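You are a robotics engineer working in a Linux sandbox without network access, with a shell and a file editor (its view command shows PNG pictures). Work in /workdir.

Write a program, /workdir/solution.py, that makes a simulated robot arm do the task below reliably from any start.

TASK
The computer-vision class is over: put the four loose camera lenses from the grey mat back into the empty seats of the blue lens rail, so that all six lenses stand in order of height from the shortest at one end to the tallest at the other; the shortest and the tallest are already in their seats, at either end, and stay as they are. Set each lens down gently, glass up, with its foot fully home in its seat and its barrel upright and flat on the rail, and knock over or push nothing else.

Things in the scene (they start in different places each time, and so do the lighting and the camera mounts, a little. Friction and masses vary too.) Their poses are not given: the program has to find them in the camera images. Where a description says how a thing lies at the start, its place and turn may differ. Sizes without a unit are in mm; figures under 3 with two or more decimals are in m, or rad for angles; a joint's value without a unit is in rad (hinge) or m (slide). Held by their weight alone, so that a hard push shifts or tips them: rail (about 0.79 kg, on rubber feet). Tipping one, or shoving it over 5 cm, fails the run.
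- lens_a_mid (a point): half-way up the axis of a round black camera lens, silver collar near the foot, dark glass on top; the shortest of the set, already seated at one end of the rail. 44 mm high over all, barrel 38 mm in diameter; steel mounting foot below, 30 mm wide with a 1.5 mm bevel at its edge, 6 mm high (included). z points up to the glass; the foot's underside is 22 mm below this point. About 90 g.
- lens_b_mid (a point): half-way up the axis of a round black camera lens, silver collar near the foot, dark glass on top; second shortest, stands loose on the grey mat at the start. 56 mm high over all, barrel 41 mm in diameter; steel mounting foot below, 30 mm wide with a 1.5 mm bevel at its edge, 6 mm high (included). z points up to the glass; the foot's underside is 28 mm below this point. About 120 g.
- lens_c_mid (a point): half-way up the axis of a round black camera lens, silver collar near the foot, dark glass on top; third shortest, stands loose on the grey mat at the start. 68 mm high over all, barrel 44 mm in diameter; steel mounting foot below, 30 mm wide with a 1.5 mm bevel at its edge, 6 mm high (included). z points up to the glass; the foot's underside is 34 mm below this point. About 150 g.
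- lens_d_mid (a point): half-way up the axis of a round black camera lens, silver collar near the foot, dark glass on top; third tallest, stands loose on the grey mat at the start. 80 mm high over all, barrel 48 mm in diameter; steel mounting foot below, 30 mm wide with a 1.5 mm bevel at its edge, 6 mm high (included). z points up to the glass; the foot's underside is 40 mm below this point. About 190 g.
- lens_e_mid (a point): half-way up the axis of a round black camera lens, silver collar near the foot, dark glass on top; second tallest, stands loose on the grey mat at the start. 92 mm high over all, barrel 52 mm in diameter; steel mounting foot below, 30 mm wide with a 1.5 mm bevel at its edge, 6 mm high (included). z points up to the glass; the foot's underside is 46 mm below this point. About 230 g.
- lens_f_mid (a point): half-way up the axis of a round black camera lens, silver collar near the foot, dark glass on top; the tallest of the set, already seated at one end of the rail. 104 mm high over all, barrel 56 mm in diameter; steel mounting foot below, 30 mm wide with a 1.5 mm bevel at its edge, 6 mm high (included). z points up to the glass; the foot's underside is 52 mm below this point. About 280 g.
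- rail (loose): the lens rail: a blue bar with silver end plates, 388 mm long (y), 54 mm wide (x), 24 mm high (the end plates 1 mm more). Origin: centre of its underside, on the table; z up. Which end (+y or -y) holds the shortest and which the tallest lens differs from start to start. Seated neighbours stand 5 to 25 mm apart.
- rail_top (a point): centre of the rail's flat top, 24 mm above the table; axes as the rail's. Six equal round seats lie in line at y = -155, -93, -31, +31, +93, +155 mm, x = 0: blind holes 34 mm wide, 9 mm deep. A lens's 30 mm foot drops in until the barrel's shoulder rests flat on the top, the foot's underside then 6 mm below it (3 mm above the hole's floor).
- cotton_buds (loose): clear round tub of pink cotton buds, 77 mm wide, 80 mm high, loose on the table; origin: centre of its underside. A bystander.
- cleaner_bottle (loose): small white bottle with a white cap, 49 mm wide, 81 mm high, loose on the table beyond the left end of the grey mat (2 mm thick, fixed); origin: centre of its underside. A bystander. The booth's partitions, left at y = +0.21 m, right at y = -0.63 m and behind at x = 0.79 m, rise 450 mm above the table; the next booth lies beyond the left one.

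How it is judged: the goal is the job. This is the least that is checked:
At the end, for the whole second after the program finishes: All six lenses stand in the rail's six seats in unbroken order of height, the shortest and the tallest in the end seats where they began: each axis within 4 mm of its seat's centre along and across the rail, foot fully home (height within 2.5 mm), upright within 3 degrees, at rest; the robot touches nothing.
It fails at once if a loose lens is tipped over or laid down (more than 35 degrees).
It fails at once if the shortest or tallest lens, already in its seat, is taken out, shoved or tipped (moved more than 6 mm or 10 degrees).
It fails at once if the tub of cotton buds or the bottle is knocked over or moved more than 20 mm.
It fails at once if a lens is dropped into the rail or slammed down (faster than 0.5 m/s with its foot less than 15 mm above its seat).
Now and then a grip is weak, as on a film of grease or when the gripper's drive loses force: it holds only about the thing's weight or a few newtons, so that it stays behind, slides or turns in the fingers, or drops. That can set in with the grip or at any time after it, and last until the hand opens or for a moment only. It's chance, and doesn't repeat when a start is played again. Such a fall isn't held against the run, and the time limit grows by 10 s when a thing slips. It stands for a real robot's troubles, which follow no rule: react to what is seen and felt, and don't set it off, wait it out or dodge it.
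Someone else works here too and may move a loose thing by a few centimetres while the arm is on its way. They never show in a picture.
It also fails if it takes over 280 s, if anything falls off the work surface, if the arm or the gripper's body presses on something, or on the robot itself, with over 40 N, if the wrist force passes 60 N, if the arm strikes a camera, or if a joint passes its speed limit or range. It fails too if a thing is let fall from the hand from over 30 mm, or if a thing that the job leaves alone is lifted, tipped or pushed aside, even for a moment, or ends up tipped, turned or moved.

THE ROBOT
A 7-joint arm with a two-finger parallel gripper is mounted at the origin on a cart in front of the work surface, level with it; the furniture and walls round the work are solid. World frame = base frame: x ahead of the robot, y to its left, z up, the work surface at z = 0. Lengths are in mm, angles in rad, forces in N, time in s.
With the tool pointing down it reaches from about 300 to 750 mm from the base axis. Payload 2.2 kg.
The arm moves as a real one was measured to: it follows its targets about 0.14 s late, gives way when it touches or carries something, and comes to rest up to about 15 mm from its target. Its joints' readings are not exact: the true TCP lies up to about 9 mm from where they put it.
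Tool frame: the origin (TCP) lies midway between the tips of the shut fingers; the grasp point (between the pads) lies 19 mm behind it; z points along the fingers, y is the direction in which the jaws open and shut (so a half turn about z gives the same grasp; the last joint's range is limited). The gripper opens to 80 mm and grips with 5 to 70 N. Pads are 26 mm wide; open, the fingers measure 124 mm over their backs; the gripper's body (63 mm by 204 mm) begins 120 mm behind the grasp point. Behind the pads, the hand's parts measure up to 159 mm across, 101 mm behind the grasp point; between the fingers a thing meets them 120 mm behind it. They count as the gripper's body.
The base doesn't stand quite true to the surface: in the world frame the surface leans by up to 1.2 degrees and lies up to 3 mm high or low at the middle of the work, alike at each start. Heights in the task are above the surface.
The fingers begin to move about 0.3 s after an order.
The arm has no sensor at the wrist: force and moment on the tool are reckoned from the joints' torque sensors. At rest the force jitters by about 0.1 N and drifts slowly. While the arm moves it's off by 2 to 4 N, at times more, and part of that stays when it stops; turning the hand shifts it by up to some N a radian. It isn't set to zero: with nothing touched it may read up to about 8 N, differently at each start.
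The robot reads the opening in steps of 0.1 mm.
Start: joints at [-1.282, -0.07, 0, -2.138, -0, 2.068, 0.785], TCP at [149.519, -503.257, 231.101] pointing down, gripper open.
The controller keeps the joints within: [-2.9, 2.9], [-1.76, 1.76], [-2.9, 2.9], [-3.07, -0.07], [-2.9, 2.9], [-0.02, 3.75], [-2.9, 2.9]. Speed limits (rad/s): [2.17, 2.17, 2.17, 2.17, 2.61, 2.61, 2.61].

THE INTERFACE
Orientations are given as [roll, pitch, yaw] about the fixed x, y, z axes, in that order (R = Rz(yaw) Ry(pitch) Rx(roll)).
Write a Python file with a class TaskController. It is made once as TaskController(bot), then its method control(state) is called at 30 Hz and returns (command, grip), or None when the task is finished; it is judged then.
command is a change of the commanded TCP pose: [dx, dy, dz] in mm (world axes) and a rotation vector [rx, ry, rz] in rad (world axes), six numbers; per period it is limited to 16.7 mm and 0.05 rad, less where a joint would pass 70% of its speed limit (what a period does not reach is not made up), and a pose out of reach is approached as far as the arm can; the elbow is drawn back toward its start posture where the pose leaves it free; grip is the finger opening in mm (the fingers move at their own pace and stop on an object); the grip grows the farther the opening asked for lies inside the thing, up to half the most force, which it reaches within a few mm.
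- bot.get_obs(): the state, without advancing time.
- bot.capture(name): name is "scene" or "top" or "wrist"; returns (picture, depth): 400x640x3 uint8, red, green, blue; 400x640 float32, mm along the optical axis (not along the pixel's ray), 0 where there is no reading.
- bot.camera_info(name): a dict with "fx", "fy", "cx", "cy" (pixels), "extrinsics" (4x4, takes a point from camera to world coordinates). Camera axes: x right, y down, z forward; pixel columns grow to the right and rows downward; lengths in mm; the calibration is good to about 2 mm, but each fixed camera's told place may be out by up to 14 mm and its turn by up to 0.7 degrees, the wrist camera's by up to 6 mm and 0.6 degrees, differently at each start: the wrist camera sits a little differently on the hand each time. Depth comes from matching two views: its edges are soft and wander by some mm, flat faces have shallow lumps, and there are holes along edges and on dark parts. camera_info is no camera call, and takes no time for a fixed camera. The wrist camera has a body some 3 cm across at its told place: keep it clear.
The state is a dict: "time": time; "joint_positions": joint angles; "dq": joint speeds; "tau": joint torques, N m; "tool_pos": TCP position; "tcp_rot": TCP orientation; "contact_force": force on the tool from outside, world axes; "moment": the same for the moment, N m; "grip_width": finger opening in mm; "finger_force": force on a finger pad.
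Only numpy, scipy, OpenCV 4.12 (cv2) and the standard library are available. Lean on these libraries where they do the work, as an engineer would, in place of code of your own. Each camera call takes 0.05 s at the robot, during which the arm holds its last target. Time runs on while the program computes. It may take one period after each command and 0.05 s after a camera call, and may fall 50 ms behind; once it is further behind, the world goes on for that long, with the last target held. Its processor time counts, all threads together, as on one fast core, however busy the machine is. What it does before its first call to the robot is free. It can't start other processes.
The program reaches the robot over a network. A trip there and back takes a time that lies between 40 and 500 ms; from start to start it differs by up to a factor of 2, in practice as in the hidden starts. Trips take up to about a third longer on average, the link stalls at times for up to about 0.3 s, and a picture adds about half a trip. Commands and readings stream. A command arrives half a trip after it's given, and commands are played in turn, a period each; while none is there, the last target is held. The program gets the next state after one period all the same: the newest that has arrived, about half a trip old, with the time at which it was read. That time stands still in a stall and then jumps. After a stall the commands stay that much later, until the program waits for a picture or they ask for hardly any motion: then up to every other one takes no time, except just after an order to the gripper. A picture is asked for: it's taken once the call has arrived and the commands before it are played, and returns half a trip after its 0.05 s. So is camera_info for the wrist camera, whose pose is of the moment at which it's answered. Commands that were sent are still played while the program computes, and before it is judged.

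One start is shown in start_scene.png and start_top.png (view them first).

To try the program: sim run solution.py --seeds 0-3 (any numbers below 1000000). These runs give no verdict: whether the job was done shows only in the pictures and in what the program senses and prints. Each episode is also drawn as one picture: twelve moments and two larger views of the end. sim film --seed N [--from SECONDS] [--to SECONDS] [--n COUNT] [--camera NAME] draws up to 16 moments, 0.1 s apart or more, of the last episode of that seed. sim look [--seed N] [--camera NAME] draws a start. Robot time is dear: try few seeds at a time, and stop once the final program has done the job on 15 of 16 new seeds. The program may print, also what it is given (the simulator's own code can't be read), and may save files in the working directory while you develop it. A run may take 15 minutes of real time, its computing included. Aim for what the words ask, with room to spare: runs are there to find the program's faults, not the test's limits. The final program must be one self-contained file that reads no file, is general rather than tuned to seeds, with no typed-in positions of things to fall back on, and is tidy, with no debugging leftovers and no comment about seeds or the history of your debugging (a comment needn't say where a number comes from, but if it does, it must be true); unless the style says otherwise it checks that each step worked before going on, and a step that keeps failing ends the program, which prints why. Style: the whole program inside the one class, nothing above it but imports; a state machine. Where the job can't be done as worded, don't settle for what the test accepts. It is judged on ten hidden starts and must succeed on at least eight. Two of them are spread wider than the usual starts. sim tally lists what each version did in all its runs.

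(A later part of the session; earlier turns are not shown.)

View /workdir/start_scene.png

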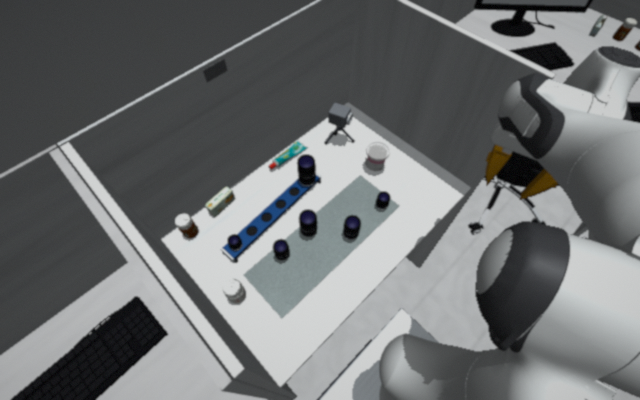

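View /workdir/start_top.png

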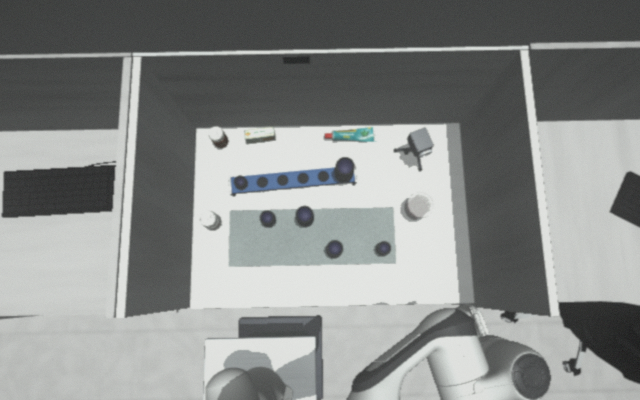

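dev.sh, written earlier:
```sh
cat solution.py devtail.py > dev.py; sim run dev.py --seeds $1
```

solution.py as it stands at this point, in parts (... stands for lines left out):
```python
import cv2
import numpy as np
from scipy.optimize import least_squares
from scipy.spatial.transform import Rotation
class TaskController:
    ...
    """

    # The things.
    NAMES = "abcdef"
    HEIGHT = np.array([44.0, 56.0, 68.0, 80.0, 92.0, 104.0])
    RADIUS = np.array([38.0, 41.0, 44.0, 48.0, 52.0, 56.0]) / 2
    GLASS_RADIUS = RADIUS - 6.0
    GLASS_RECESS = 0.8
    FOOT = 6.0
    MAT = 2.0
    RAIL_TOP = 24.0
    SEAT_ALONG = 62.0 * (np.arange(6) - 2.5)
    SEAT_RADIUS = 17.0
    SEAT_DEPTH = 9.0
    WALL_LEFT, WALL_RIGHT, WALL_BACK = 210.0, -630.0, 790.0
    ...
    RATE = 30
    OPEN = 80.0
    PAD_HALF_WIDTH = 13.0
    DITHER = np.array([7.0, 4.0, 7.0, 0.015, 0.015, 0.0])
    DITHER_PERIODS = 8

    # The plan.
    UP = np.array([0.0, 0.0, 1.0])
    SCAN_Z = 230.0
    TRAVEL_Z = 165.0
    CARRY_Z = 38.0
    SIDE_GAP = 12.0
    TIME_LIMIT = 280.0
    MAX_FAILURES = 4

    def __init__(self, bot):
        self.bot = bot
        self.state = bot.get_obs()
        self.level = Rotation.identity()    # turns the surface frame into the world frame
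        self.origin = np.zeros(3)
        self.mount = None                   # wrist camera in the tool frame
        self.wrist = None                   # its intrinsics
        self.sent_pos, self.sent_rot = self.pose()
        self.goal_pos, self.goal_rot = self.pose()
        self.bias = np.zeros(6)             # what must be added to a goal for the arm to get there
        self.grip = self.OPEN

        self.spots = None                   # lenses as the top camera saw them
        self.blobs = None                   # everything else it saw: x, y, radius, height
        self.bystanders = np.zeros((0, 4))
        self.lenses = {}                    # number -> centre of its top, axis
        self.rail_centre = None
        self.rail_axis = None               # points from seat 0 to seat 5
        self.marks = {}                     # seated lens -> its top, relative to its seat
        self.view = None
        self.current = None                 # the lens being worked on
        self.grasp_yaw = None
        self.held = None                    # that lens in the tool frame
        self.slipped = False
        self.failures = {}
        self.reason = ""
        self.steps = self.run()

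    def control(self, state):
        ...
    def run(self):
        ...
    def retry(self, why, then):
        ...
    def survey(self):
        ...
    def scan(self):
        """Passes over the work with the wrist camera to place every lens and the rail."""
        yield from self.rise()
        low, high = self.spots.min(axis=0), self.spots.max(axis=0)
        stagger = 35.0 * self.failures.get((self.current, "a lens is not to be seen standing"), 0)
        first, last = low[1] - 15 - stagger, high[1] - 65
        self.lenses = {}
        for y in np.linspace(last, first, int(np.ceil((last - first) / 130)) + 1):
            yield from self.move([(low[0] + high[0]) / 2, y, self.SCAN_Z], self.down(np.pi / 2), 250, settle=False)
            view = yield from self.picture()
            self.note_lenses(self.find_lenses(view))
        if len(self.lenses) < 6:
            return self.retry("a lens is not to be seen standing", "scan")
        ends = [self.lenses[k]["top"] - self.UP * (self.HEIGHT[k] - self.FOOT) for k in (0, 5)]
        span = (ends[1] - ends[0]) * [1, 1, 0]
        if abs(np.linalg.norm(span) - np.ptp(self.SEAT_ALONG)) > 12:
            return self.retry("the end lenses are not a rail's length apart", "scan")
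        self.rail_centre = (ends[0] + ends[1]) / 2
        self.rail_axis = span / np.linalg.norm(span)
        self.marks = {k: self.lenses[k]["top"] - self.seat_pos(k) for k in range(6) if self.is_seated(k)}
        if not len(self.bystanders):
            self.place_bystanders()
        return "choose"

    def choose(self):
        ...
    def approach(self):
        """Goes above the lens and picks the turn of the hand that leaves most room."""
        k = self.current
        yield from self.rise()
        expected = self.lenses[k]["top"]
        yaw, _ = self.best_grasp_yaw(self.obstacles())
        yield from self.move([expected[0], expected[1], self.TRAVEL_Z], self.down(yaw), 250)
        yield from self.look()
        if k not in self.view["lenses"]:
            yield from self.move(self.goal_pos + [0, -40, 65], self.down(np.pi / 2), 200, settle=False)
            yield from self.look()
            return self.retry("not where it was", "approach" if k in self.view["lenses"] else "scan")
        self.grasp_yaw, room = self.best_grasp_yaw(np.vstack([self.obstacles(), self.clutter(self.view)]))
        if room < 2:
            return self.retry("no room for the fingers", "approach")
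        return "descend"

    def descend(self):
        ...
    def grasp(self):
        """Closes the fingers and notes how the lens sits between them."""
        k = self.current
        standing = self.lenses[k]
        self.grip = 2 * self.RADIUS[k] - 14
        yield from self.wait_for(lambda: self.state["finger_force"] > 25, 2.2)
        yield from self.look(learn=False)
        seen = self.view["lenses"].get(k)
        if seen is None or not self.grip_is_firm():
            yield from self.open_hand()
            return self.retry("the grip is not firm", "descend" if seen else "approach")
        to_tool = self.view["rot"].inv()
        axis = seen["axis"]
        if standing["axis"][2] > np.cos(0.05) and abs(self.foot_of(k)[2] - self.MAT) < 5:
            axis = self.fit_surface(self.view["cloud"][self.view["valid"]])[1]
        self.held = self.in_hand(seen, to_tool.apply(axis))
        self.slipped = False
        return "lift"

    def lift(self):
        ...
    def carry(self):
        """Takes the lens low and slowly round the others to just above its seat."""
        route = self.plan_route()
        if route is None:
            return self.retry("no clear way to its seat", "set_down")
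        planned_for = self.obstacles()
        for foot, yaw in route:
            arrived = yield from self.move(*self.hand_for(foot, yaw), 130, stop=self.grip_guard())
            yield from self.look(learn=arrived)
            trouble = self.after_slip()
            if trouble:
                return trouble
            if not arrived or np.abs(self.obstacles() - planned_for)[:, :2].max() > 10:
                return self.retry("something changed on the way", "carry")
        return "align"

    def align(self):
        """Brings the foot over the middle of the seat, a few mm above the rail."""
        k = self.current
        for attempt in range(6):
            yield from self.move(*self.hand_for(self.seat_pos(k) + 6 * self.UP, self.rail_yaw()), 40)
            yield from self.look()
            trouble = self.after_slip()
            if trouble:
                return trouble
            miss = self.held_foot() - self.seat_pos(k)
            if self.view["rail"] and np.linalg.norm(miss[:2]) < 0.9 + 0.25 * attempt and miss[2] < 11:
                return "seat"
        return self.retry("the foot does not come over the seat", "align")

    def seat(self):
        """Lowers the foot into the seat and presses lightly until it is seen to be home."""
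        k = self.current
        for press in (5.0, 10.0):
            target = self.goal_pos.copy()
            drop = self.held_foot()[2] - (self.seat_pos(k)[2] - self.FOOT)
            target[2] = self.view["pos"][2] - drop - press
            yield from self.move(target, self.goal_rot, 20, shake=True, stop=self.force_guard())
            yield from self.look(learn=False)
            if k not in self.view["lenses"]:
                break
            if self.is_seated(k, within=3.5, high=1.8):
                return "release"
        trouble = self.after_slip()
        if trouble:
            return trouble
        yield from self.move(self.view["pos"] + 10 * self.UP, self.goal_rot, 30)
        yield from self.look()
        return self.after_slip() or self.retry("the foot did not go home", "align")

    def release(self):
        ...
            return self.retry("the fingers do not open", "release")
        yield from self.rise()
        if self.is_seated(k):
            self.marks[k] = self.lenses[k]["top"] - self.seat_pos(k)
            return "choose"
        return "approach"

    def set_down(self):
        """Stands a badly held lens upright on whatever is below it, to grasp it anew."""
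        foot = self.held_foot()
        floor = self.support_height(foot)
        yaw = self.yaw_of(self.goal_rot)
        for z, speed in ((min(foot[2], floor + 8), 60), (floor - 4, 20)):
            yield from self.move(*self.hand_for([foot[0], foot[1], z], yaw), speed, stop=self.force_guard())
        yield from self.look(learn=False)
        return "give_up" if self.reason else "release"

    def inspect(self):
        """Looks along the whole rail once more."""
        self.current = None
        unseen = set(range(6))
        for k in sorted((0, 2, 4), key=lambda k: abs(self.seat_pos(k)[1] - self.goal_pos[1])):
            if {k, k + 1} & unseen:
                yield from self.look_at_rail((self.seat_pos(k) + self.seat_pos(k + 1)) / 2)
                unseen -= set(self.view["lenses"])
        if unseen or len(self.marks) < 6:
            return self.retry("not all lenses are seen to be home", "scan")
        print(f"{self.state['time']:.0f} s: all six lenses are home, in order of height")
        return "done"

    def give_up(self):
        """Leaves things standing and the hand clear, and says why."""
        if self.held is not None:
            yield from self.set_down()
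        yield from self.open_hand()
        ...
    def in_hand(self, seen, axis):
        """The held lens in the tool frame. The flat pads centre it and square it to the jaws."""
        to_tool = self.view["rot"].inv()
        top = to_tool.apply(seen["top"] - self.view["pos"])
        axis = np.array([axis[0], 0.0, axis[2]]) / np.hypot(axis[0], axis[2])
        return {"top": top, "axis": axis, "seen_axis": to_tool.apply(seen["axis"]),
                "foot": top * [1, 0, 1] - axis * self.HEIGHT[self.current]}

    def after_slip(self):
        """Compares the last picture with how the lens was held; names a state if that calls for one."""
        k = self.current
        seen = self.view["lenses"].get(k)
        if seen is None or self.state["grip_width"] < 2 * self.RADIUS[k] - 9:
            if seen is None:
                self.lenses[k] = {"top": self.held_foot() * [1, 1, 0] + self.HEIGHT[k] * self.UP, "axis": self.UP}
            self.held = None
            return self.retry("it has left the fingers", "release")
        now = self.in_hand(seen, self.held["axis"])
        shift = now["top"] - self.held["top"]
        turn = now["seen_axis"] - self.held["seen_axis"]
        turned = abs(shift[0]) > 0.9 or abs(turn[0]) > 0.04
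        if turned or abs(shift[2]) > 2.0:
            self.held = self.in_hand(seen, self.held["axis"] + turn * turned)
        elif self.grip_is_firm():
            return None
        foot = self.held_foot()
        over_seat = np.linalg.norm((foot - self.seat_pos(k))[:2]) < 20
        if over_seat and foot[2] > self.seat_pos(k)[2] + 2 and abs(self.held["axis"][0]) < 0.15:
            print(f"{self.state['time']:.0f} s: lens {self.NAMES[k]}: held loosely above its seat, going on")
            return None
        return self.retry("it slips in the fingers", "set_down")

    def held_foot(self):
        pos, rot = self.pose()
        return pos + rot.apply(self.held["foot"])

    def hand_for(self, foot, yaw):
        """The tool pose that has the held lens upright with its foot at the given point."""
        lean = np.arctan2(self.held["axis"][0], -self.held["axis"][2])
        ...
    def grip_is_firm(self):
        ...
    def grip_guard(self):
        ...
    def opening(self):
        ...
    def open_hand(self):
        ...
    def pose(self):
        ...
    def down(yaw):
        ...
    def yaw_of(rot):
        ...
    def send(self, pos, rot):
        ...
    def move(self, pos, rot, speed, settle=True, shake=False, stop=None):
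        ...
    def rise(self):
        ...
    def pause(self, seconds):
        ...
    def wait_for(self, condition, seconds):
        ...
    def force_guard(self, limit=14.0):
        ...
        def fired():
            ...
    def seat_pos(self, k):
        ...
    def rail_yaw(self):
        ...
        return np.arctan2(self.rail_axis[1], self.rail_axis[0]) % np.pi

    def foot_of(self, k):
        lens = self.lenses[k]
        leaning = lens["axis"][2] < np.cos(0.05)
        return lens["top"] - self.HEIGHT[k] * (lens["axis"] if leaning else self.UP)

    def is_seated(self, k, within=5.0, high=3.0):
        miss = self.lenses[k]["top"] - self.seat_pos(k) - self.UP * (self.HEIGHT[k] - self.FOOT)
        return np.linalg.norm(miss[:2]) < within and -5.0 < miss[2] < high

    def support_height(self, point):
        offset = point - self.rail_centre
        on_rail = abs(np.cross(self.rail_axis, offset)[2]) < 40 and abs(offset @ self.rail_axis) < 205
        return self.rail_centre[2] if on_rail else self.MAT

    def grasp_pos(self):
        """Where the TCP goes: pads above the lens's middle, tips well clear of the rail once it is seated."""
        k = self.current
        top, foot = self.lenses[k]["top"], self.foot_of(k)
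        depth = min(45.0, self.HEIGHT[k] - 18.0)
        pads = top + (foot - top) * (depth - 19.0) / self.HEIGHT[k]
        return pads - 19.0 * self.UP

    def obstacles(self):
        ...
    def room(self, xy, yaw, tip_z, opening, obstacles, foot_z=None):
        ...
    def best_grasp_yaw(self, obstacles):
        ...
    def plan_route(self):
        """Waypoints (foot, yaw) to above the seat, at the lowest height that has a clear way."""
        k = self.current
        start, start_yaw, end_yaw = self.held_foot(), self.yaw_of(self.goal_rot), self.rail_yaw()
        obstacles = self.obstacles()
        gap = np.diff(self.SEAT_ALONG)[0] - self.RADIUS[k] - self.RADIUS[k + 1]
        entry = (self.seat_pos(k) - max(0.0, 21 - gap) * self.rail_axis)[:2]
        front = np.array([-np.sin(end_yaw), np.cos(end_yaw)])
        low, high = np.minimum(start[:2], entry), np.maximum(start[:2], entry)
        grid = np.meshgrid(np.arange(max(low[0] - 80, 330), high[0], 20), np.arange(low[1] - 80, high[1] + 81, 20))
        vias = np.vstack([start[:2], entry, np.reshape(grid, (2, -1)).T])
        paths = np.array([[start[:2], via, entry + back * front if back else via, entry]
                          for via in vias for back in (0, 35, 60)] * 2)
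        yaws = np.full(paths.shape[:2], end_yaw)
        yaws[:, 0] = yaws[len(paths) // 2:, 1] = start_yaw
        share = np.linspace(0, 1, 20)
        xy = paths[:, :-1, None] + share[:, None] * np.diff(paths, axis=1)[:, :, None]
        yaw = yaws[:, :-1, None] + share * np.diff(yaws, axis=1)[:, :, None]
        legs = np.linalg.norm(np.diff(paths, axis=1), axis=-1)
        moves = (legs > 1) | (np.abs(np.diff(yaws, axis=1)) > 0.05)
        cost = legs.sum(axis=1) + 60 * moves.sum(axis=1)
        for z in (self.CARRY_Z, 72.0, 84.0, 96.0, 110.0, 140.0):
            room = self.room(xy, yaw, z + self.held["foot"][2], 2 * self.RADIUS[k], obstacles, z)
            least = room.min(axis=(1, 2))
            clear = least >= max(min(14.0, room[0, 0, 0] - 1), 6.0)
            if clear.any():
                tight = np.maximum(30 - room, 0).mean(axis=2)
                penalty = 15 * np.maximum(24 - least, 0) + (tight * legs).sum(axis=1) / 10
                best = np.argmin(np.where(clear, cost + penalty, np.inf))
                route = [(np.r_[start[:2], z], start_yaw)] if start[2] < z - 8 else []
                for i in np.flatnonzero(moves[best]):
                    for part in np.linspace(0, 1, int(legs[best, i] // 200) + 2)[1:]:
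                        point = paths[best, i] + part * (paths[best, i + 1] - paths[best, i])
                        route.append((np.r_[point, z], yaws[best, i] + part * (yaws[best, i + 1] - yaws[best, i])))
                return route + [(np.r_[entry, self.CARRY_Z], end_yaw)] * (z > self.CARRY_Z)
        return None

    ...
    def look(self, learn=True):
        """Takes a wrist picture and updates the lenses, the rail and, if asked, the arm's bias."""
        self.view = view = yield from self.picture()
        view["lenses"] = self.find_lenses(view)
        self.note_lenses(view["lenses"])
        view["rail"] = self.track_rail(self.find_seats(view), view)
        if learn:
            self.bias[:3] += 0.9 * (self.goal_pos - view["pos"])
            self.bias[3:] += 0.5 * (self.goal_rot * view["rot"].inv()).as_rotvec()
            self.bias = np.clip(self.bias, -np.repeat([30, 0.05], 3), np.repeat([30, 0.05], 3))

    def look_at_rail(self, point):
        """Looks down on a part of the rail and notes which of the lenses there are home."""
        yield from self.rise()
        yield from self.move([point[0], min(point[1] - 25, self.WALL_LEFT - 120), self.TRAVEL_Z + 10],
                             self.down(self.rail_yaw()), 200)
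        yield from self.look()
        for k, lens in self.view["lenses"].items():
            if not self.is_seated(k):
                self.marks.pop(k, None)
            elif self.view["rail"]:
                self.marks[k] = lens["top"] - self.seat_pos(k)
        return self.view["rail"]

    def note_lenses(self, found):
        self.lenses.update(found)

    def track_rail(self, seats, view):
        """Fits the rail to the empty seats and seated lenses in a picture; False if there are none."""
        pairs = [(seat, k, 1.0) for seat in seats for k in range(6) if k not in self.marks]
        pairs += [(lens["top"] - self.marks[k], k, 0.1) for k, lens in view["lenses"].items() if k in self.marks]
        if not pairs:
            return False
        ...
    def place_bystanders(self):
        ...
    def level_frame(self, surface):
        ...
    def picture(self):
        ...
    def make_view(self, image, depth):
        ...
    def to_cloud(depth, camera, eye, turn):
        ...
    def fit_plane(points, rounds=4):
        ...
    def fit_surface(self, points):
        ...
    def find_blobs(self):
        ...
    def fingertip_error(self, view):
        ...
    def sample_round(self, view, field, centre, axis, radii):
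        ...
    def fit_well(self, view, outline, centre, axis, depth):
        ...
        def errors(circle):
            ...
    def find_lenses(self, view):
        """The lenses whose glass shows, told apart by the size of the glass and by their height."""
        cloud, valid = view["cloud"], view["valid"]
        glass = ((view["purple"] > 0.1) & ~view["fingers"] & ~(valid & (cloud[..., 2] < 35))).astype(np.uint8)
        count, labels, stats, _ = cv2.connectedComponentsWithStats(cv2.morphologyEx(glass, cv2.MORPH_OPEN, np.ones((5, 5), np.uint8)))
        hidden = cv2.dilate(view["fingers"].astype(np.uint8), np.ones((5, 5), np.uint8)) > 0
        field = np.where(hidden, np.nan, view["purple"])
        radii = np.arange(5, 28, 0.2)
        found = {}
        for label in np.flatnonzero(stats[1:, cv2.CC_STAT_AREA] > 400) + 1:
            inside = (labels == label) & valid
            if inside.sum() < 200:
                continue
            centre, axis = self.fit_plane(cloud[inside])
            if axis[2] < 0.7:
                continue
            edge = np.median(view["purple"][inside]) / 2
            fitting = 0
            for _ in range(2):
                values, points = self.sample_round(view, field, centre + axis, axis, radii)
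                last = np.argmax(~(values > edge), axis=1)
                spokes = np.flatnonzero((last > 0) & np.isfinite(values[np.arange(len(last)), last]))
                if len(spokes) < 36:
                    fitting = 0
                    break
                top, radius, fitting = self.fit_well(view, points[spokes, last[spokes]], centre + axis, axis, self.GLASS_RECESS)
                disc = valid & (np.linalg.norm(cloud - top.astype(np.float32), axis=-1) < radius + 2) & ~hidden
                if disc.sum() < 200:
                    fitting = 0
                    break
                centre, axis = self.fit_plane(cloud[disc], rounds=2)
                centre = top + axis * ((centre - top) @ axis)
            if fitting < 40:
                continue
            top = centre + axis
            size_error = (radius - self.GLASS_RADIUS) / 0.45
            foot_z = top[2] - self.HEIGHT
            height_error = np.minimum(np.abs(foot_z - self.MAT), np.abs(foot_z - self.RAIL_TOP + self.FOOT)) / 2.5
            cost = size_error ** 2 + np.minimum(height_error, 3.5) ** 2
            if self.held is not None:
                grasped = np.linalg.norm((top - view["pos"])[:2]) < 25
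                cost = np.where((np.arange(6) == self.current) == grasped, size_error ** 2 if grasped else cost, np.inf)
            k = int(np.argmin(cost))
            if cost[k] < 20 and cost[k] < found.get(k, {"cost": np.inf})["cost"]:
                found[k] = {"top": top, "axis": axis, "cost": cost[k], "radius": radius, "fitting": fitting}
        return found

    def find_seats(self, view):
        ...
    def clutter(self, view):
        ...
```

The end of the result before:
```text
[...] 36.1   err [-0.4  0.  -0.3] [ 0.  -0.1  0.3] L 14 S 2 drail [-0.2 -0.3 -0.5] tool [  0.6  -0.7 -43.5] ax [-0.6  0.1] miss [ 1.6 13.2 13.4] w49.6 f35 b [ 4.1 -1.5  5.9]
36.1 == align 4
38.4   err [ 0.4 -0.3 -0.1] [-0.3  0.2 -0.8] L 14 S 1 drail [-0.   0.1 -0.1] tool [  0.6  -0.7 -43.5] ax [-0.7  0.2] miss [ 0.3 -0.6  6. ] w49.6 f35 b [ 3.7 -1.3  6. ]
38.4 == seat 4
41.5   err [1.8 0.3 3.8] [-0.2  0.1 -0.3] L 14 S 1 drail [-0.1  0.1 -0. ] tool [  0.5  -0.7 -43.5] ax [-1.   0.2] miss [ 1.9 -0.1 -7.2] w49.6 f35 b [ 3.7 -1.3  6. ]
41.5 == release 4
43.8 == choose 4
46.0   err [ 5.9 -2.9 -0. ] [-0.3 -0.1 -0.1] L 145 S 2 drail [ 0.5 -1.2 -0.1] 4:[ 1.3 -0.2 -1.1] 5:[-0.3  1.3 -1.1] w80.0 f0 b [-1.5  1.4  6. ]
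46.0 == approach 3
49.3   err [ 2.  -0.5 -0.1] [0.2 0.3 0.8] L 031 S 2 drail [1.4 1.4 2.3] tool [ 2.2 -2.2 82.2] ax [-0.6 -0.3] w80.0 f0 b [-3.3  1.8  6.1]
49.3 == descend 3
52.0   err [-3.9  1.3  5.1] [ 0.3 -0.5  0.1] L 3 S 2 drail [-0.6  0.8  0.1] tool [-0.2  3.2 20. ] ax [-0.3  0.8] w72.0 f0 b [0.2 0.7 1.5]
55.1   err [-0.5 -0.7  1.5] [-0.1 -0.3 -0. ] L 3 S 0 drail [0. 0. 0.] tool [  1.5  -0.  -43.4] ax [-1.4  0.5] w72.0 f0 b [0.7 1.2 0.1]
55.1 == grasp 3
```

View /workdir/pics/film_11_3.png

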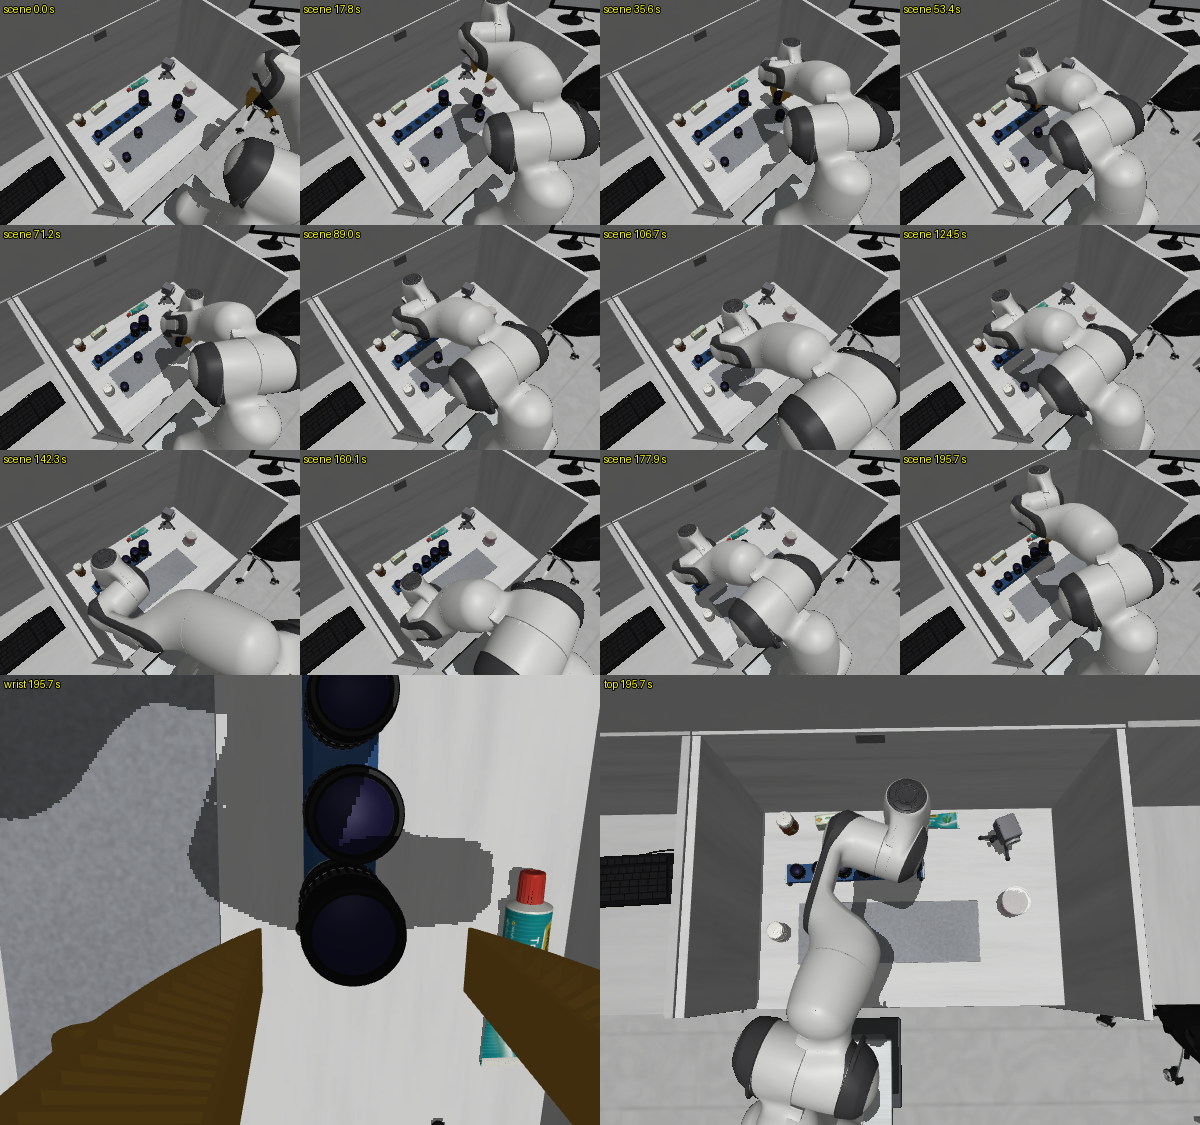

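```bash
cd /workdir; python3 - <<'E'
s=open('solution.py').read()
def rep(a,b,n=1):
    global s
    assert s.count(a)==n,(a,s.count(a)); s=s.replace(a,b)
def between(a,b,new):
    global s
    i=s.index(a);j=s.index(b,i);s=s[:i]+new+s[j:]
rep("    TIME_LIMIT = 280.0\n","    UNSEEN_MARGIN = 22.0                    # a lens out of sight may have been moved\n")
rep("        self.slipped = False\n","",2)
rep("    GLASS_RECESS = 0.8\n","    GLASS_RECESS = 0.8\n")
rep("            top = centre + axis\n","            top = centre + 1.8 * axis       # the rim stands above the glass\n")
rep("        self.held = None                    # that lens in the tool frame\n","        self.held = None                    # that lens in the tool frame\n        self.came_from = None               # where its foot last was clear of the rail\n")
rep("""self.down(yaw), 250)
        yield from self.look()""","""self.down(yaw), 250, settle=False)
        yield from self.look(learn=False)""")
rep("""200, settle=False)
            yield from self.look()""","""200, settle=False)
            yield from self.look(learn=False)""")
rep("""self.down(self.rail_yaw()), 200)
        yield from self.look()""","""self.down(self.rail_yaw()), 200, settle=False)
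        yield from self.look(learn=False)""")
rep('''            return self.retry("the grip is not firm", "descend" if seen else "approach")''',
'''            in_place = seen is not None and np.linalg.norm(seen["top"] - standing["top"]) < 4
            return self.retry("the grip is not firm", "grasp" if in_place else "approach")''')
rep("""        self.held = self.in_hand(seen, to_tool.apply(axis))
""","""        self.held = self.in_hand(seen, to_tool.apply(axis))
        self.came_from = None
""")
rep("""        for foot, yaw in route:
""","""        for foot, yaw in route:
            if not self.over_rail(self.held_foot()):
                self.came_from = self.held_foot()
""")
rep("""            trouble = self.after_slip()
            if trouble:
                return trouble
            miss =""","""            if k in self.view["lenses"] and self.is_seated(k):
                return "release"
            trouble = self.after_slip()
            if trouble:
                return trouble
            miss =""")
rep("within=3.5, high=1.8","within=3.5, high=1.8")
rep("""        trouble = self.after_slip()
        if trouble:
            return trouble
        yield from self.move(self.view["pos"] + 10""","""        yield from self.move(self.view["pos"] + 10""")
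between("    def set_down","    def inspect",'''    def set_down(self):
        """Stands a badly held lens upright, clear of the rail if it can, to grasp it anew."""
        foot = self.held_foot()
        yaw = self.yaw_of(self.goal_rot)
        floor = self.MAT
        if self.over_rail(foot) and foot[2] > self.rail_centre[2] - self.FOOT - 3:
            if foot[2] < self.rail_centre[2] + 2 or self.came_from is None:
                floor = self.rail_centre[2]
            else:
                way_back = np.linspace(foot, [*self.came_from[:2], foot[2]], 30)
                foot = next(point for point in way_back if not self.over_rail(point))
                yield from self.move(*self.hand_for(foot, yaw), 80, settle=False)
        if foot[2] > floor + 12:
            yield from self.move(*self.hand_for([*foot[:2], floor + 8], yaw), 60, settle=False, stop=self.force_guard())
        for _ in range(3):
            yield from self.move(*self.hand_for([*foot[:2], floor - 5], yaw), 25, stop=self.force_guard())
            yield from self.look(learn=False)
            if self.current not in self.view["lenses"] or self.foot_of(self.current)[2] < floor + 4:
                break
            self.bias[2] -= 4.0
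        return "release"

''')
between("    def after_slip","    def held_foot",'''    def after_slip(self):
        """Compares the last picture with how the lens was held; names a state if that calls for one."""
        k = self.current
        seen = self.view["lenses"].get(k)
        if seen is None:
            self.lenses[k] = {"top": self.held_foot() * [1, 1, 0] + self.HEIGHT[k] * self.UP, "axis": self.UP}
        if self.state["grip_width"] < 2 * self.RADIUS[k] - 9:
            self.held = None
            return self.retry("it has left the fingers", "release")
        if seen is None:
            return self.retry("it is not to be seen in the hand", "set_down")
        now = self.in_hand(seen, self.held["axis"])
        shift = now["top"] - self.held["top"]
        turn = now["seen_axis"] - self.held["seen_axis"]
        turned = abs(shift[0]) > 0.9 or abs(turn[0]) > 0.05
        if turned or abs(shift[2]) > 2.0:
            self.held = self.in_hand(seen, self.held["axis"] + turn * turned)
        elif self.grip_is_firm():
            return None
        over_seat = np.linalg.norm((self.held_foot() - self.seat_pos(k))[:2]) < 20
        if over_seat and self.held["top"][2] < -15 and abs(self.held["axis"][0]) < 0.15:
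            print(f"{self.state['time']:.0f} s: lens {self.NAMES[k]}: held loosely above its seat, going on")
            return None
        return self.retry("it slips in the fingers", "set_down")

''')
between("    def support_height","    def grasp_pos",'''    def over_rail(self, point):
        """Whether the current lens, lowered at this point, would come down on or close by the rail."""
        offset = point - self.rail_centre
        reach = self.RADIUS[self.current] + 8
        return abs(np.cross(self.rail_axis, offset)[2]) < 27 + reach and abs(offset @ self.rail_axis) < 194 + reach

''')
rep('''        obstacles = self.obstacles()
        gap = np.diff(self.SEAT_ALONG)[0] - self.RADIUS[k] - self.RADIUS[k + 1]
        entry = (self.seat_pos(k) - max(0.0, 21 - gap) * self.rail_axis)[:2]
''','''        gap = np.diff(self.SEAT_ALONG)[0] - self.RADIUS[k] - self.RADIUS[k + 1]
        entry = (self.seat_pos(k) - max(0.0, 21 - gap) * self.rail_axis)[:2]
        obstacles = self.obstacles()
        for row, other in enumerate(j for j in range(6) if j != k):
            if other not in self.marks and other not in self.view["lenses"]:
                spare = self.room(np.array([start[:2], entry]), np.array([start_yaw, end_yaw]), self.held["foot"][2],
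                                  2 * self.RADIUS[k], obstacles[row:row + 1], 0.0).min() - 16
                obstacles[row, 2] += np.clip(spare, 0, self.UNSEEN_MARGIN)
''')
rep('''    def note_lenses(self, found):
        self.lenses.update(found)

''','')
rep("self.note_lenses(self.find_lenses(view))","self.lenses.update(self.find_lenses(view))")
rep('self.note_lenses(view["lenses"])','self.lenses.update(view["lenses"])')
rep("def is_seated(self, k, within=5.0, high=3.0)","def is_seated(self, k, within=4.0, high=2.5)")
rep("for k in range(6) if self.is_seated(k)}","for k in range(6) if self.is_seated(k, 6.0, 4.0)}")
open('solution.py','w').write(s)
E
rm d/r*; sh dev.sh 4-11; grep -h route d/r*.txt | sed 's/array//g' | cut -c1-200
```

```text
seed 4: ran (148.87 s, 2.66 s of it while the program computed)
  peaks (forces smoothed over 0.04 s; joint_speed as a share of its limit): {'wrist_N': 8.58, 'joint_speed': 0.41}
  printed:
    id 20968_1492
    90 s: lens c: the grip is not firm
    147 s: all six lenses are home, in order of height
seed 5: ran (157.79 s, 3.61 s of it while the program computed)
  peaks (forces smoothed over 0.04 s; joint_speed as a share of its limit): {'wrist_N': 7.76, 'joint_speed': 0.38}
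  printed:
    id 20968_1493
    156 s: all six lenses are home, in order of height
seed 6: ran (204.07 s, 3.23 s of it while the program computed)
  peaks (forces smoothed over 0.04 s; joint_speed as a share of its limit): {'wrist_N': 8.08, 'joint_speed': 0.39}
  printed:
    id 20968_1490
    69 s: lens d: it slips in the fingers
    119 s: lens c: it slips in the fingers
    202 s: all six lenses are home, in order of height
seed 7: ran (149.52 s, 3.68 s of it while the program computed)
  peaks (forces smoothed over 0.04 s; joint_speed as a share of its limit): {'wrist_N': 8.45, 'joint_speed': 0.37}
  printed:
    id 20968_1494
    148 s: all six lenses are home, in order of height
seed 8: ran (149.02 s, 3.51 s of it while the program computed)
  peaks (forces smoothed over 0.04 s; joint_speed as a share of its limit): {'wrist_N': 8.15, 'joint_speed': 0.37}; upsets: ['lens_b was moved 16 mm at 57.0 s']
  printed:
    id 21177_1531
    14 s: a lens is not to be seen standing
    147 s: all six lenses are home, in order of height
seed 9: ran (97.53 s, 2.27 s of it while the program computed)
  peaks (forces smoothed over 0.04 s; joint_speed as a share of its limit): {'wrist_N': 6.9, 'joint_speed': 0.4}; upsets: ['lens_b was moved 22 mm at 83.6 s']
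  printed:
    id 21190_1539
    27 s: lens e: the grip is not firm
    86 s: lens c: not where it was
    89 s: lens c: not where it was
    93 s: lens c: not where it was
    96 s: lens c: not where it was
    Giving up: lens c: not where it was (4 times)
seed 10: ran (156.59 s, 2.21 s of it while the program computed)
  peaks (forces smoothed over 0.04 s; joint_speed as a share of its limit): {'wrist_N': 8.53, 'joint_speed': 0.43}
  printed:
    id 21209_1547
    155 s: all six lenses are home, in order of height
seed 11: ran (130.71 s, 2.59 s of it while the program computed)
  peaks (forces smoothed over 0.04 s; joint_speed as a share of its limit): {'wrist_N': 8.22, 'joint_speed': 0.37}
  printed:
    id 21248_1558
    119 s: lens b: not where it was
    122 s: lens b: not where it was
    126 s: lens b: not where it was
    129 s: lens b: not where it was
    Giving up: lens b: not where it was (4 times)
seed 4 drawn, picture: /workdir/pics/film_19_4.png
seed 5 drawn, picture: /workdir/pics/film_19_5.png
seed 6 drawn, picture: /workdir/pics/film_19_6.png
seed 7 drawn, picture: /workdir/pics/film_19_7.png
seed 8 drawn, picture: /workdir/pics/film_19_8.png
seed 9 drawn, picture: /workdir/pics/film_19_9.png
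seed 10 drawn, picture: /workdir/pics/film_19_10.png
seed 11 drawn, picture: /workdir/pics/film_19_11.png
8 run
34.4 route [ 480.4 -221.6   32.7] [(([ 560.4, -141.6,   38. ]), 88), (([640. ,  31.4,  38. ]), 88)]
88.3 route [473.4 -58.   32. ] [(([639.6, -26. ,  38. ]), 88)]
117.5 route [ 420.7 -126.2   33.6] [(([ 528.6, -105.7,   38. ]), 88), (([636.5, -85.2,  38. ]), 88)]
138.4 route [ 432.2 -124.4   33.8] [(([ 534.5, -104.8,   38. ]), 88), (([636.7, -85.1,  38. ]), 88)]
175.2 route [ 393.2 -266.3   36.3] [(([ 483.4, -204.7,   38. ]), 88), (([ 573.5, -143.1,   38. ]), 88), (([ 633.5, -145.4,   38. ]), 88)]
29.9 route [ 387.2 -331.3   33.1] [(([ 370. , -191.3,   38. ]), 83), (([ 560.4, -158.9,   38. ]), 83), (([ 619.9, -166.4,   38. ]), 83)]
62.9 route [438.9 -71.9  32.3] [(([ 629.2, -106.2,   38. ]), 83)]
94.7 route [489.2  -2.2  33.4] [(([637.1, -47.6,  38. ]), 83)]
121.7 route [ 460.9 -252.9   34.6] [(([ 510.9, -112.9,   38. ]), 83), (([560.9,  27.1,  38. ]), 83), (([642.7,   7.8,  38. ]), 83)]
29.8 route [ 401.2 -343.1   32.3] [(([ 490. , -363.1,   38. ]), 86), (([ 532.7, -256. ,   38. ]), 86), (([ 575.5, -148.9,   38. ]), 86)]
63.8 route [426.4 -49.2  33. ] [(([ 466.4, -187.4,   38. ]), 86), (([ 572.2, -207.4,   38. ]), 86)]
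97.2 route [471.2  13.3  32.9] [(([471.2,  13.3,  72. ]), 86), (([ 471.2, -126.2,   72. ]), 86), (([ 471.2, -265.8,   72. ]), 86), (([ 567.9, -265.8,   72. ]), 86), (([ 567.9, -265.8,   38. ]), 86)]
136.1 route [ 443.6 -279.6   34.7] [(([ 503.4, -319.1,   38. ]), 86), (([ 563.3, -322.9,   38. ]), 86)]
28.0 route [428.8 -41.7  31.3] [(([ 588.8, -113.2,   38. ]), 85), (([ 594.6, -253.2,   38. ]), 85)]
61.1 route [ 474.9 -324.9   33.4] [(([ 474.9, -324.9,   72. ]), 55), (([ 514.9, -184.9,   72. ]), 85), (([ 594.6, -196.3,   72. ]), 85), (([ 594.6, -196.3,   38. ]), 85)]
94.0 route [ 402.6 -209.8   34.1] [(([390. , -69.8,  38. ]), 85), (([ 495.8, -103.7,   38. ]), 85), (([ 601.6, -137.7,   38. ]), 85)]
127.7 route [ 485.9 -174.5   33.7] [(([525.9, -74.5,  38. ]), 85), (([606.5, -77.5,  38. ]), 85)]
37.0 route [486.2 -24.9  31.3] [(([ 546.2, -110.8,   38. ]), 94), (([608.9, -90.8,  38. ]), 94)]
66.8 route [ 419.8 -184.3   32.8] [(([ 613.6, -150.7,   38. ]), 95)]
97.8 route [ 459.1 -343.    33.6] [(([ 538.3, -275.1,   38. ]), 94), (([ 617.5, -207.2,   38. ]), 94)]
130.3 route [ 442.3 -258.2   35. ] [(([ 621.9, -266.8,   38. ]), 94)]
31.4 route [469.5  44.1  31.7] [(([469.5,  44.1,  72. ]), 95), (([509.5,  32.6,  72. ]), 95), (([563.5, -32.2,  72. ]), 95), (([623.3, -27.4,  72. ]), 95), (([623.3, -27.4,  38. ]), 95)]
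65.0 route [461.9 -57.9  33.1] [(([ 601.9, -102.7,   38. ]), 95), (([626.8, -82.7,  38. ]), 95)]
28.6 route [456.2   4.5  31.7] [(([516.2, -41.6,  38. ]), 84), (([ 574.5, -151.6,   38. ]), 84), (([ 632.7, -261.6,   38. ]), 84)]
65.8 route [415.1 -98.5  32. ] [(([455.1, -65.7,  38. ]), 84), (([ 545.5, -135.7,   38. ]), 84), (([ 636. , -205.7,   38. ]), 84)]
99.4 route [ 439.1 -186.2   33.4] [(([ 619.1, -126.2,   38. ]), 84), (([ 643.3, -145.8,   38. ]), 84)]
131.8 route [ 466.6 -364.4   34.9] [(([ 516.6, -224.4,   38. ]), 84), (([566.6, -84.4,  38. ]), 84), (([649.9, -89.4,  38. ]), 84)]
31.8 route [460.2  48.7  34.1] [(([586.8, -96.4,  38. ]), 82), (([ 646.1, -105.2,   38. ]), 82)]
63.2 route [ 398.8 -237.2   34. ] [(([ 516.9, -199.3,   38. ]), 82), (([ 635. , -161.3,   38. ]), 82)]
98.5 route [ 476.9 -345.3   34.5] [(([ 625.2, -218.6,   38. ]), 82)]
```

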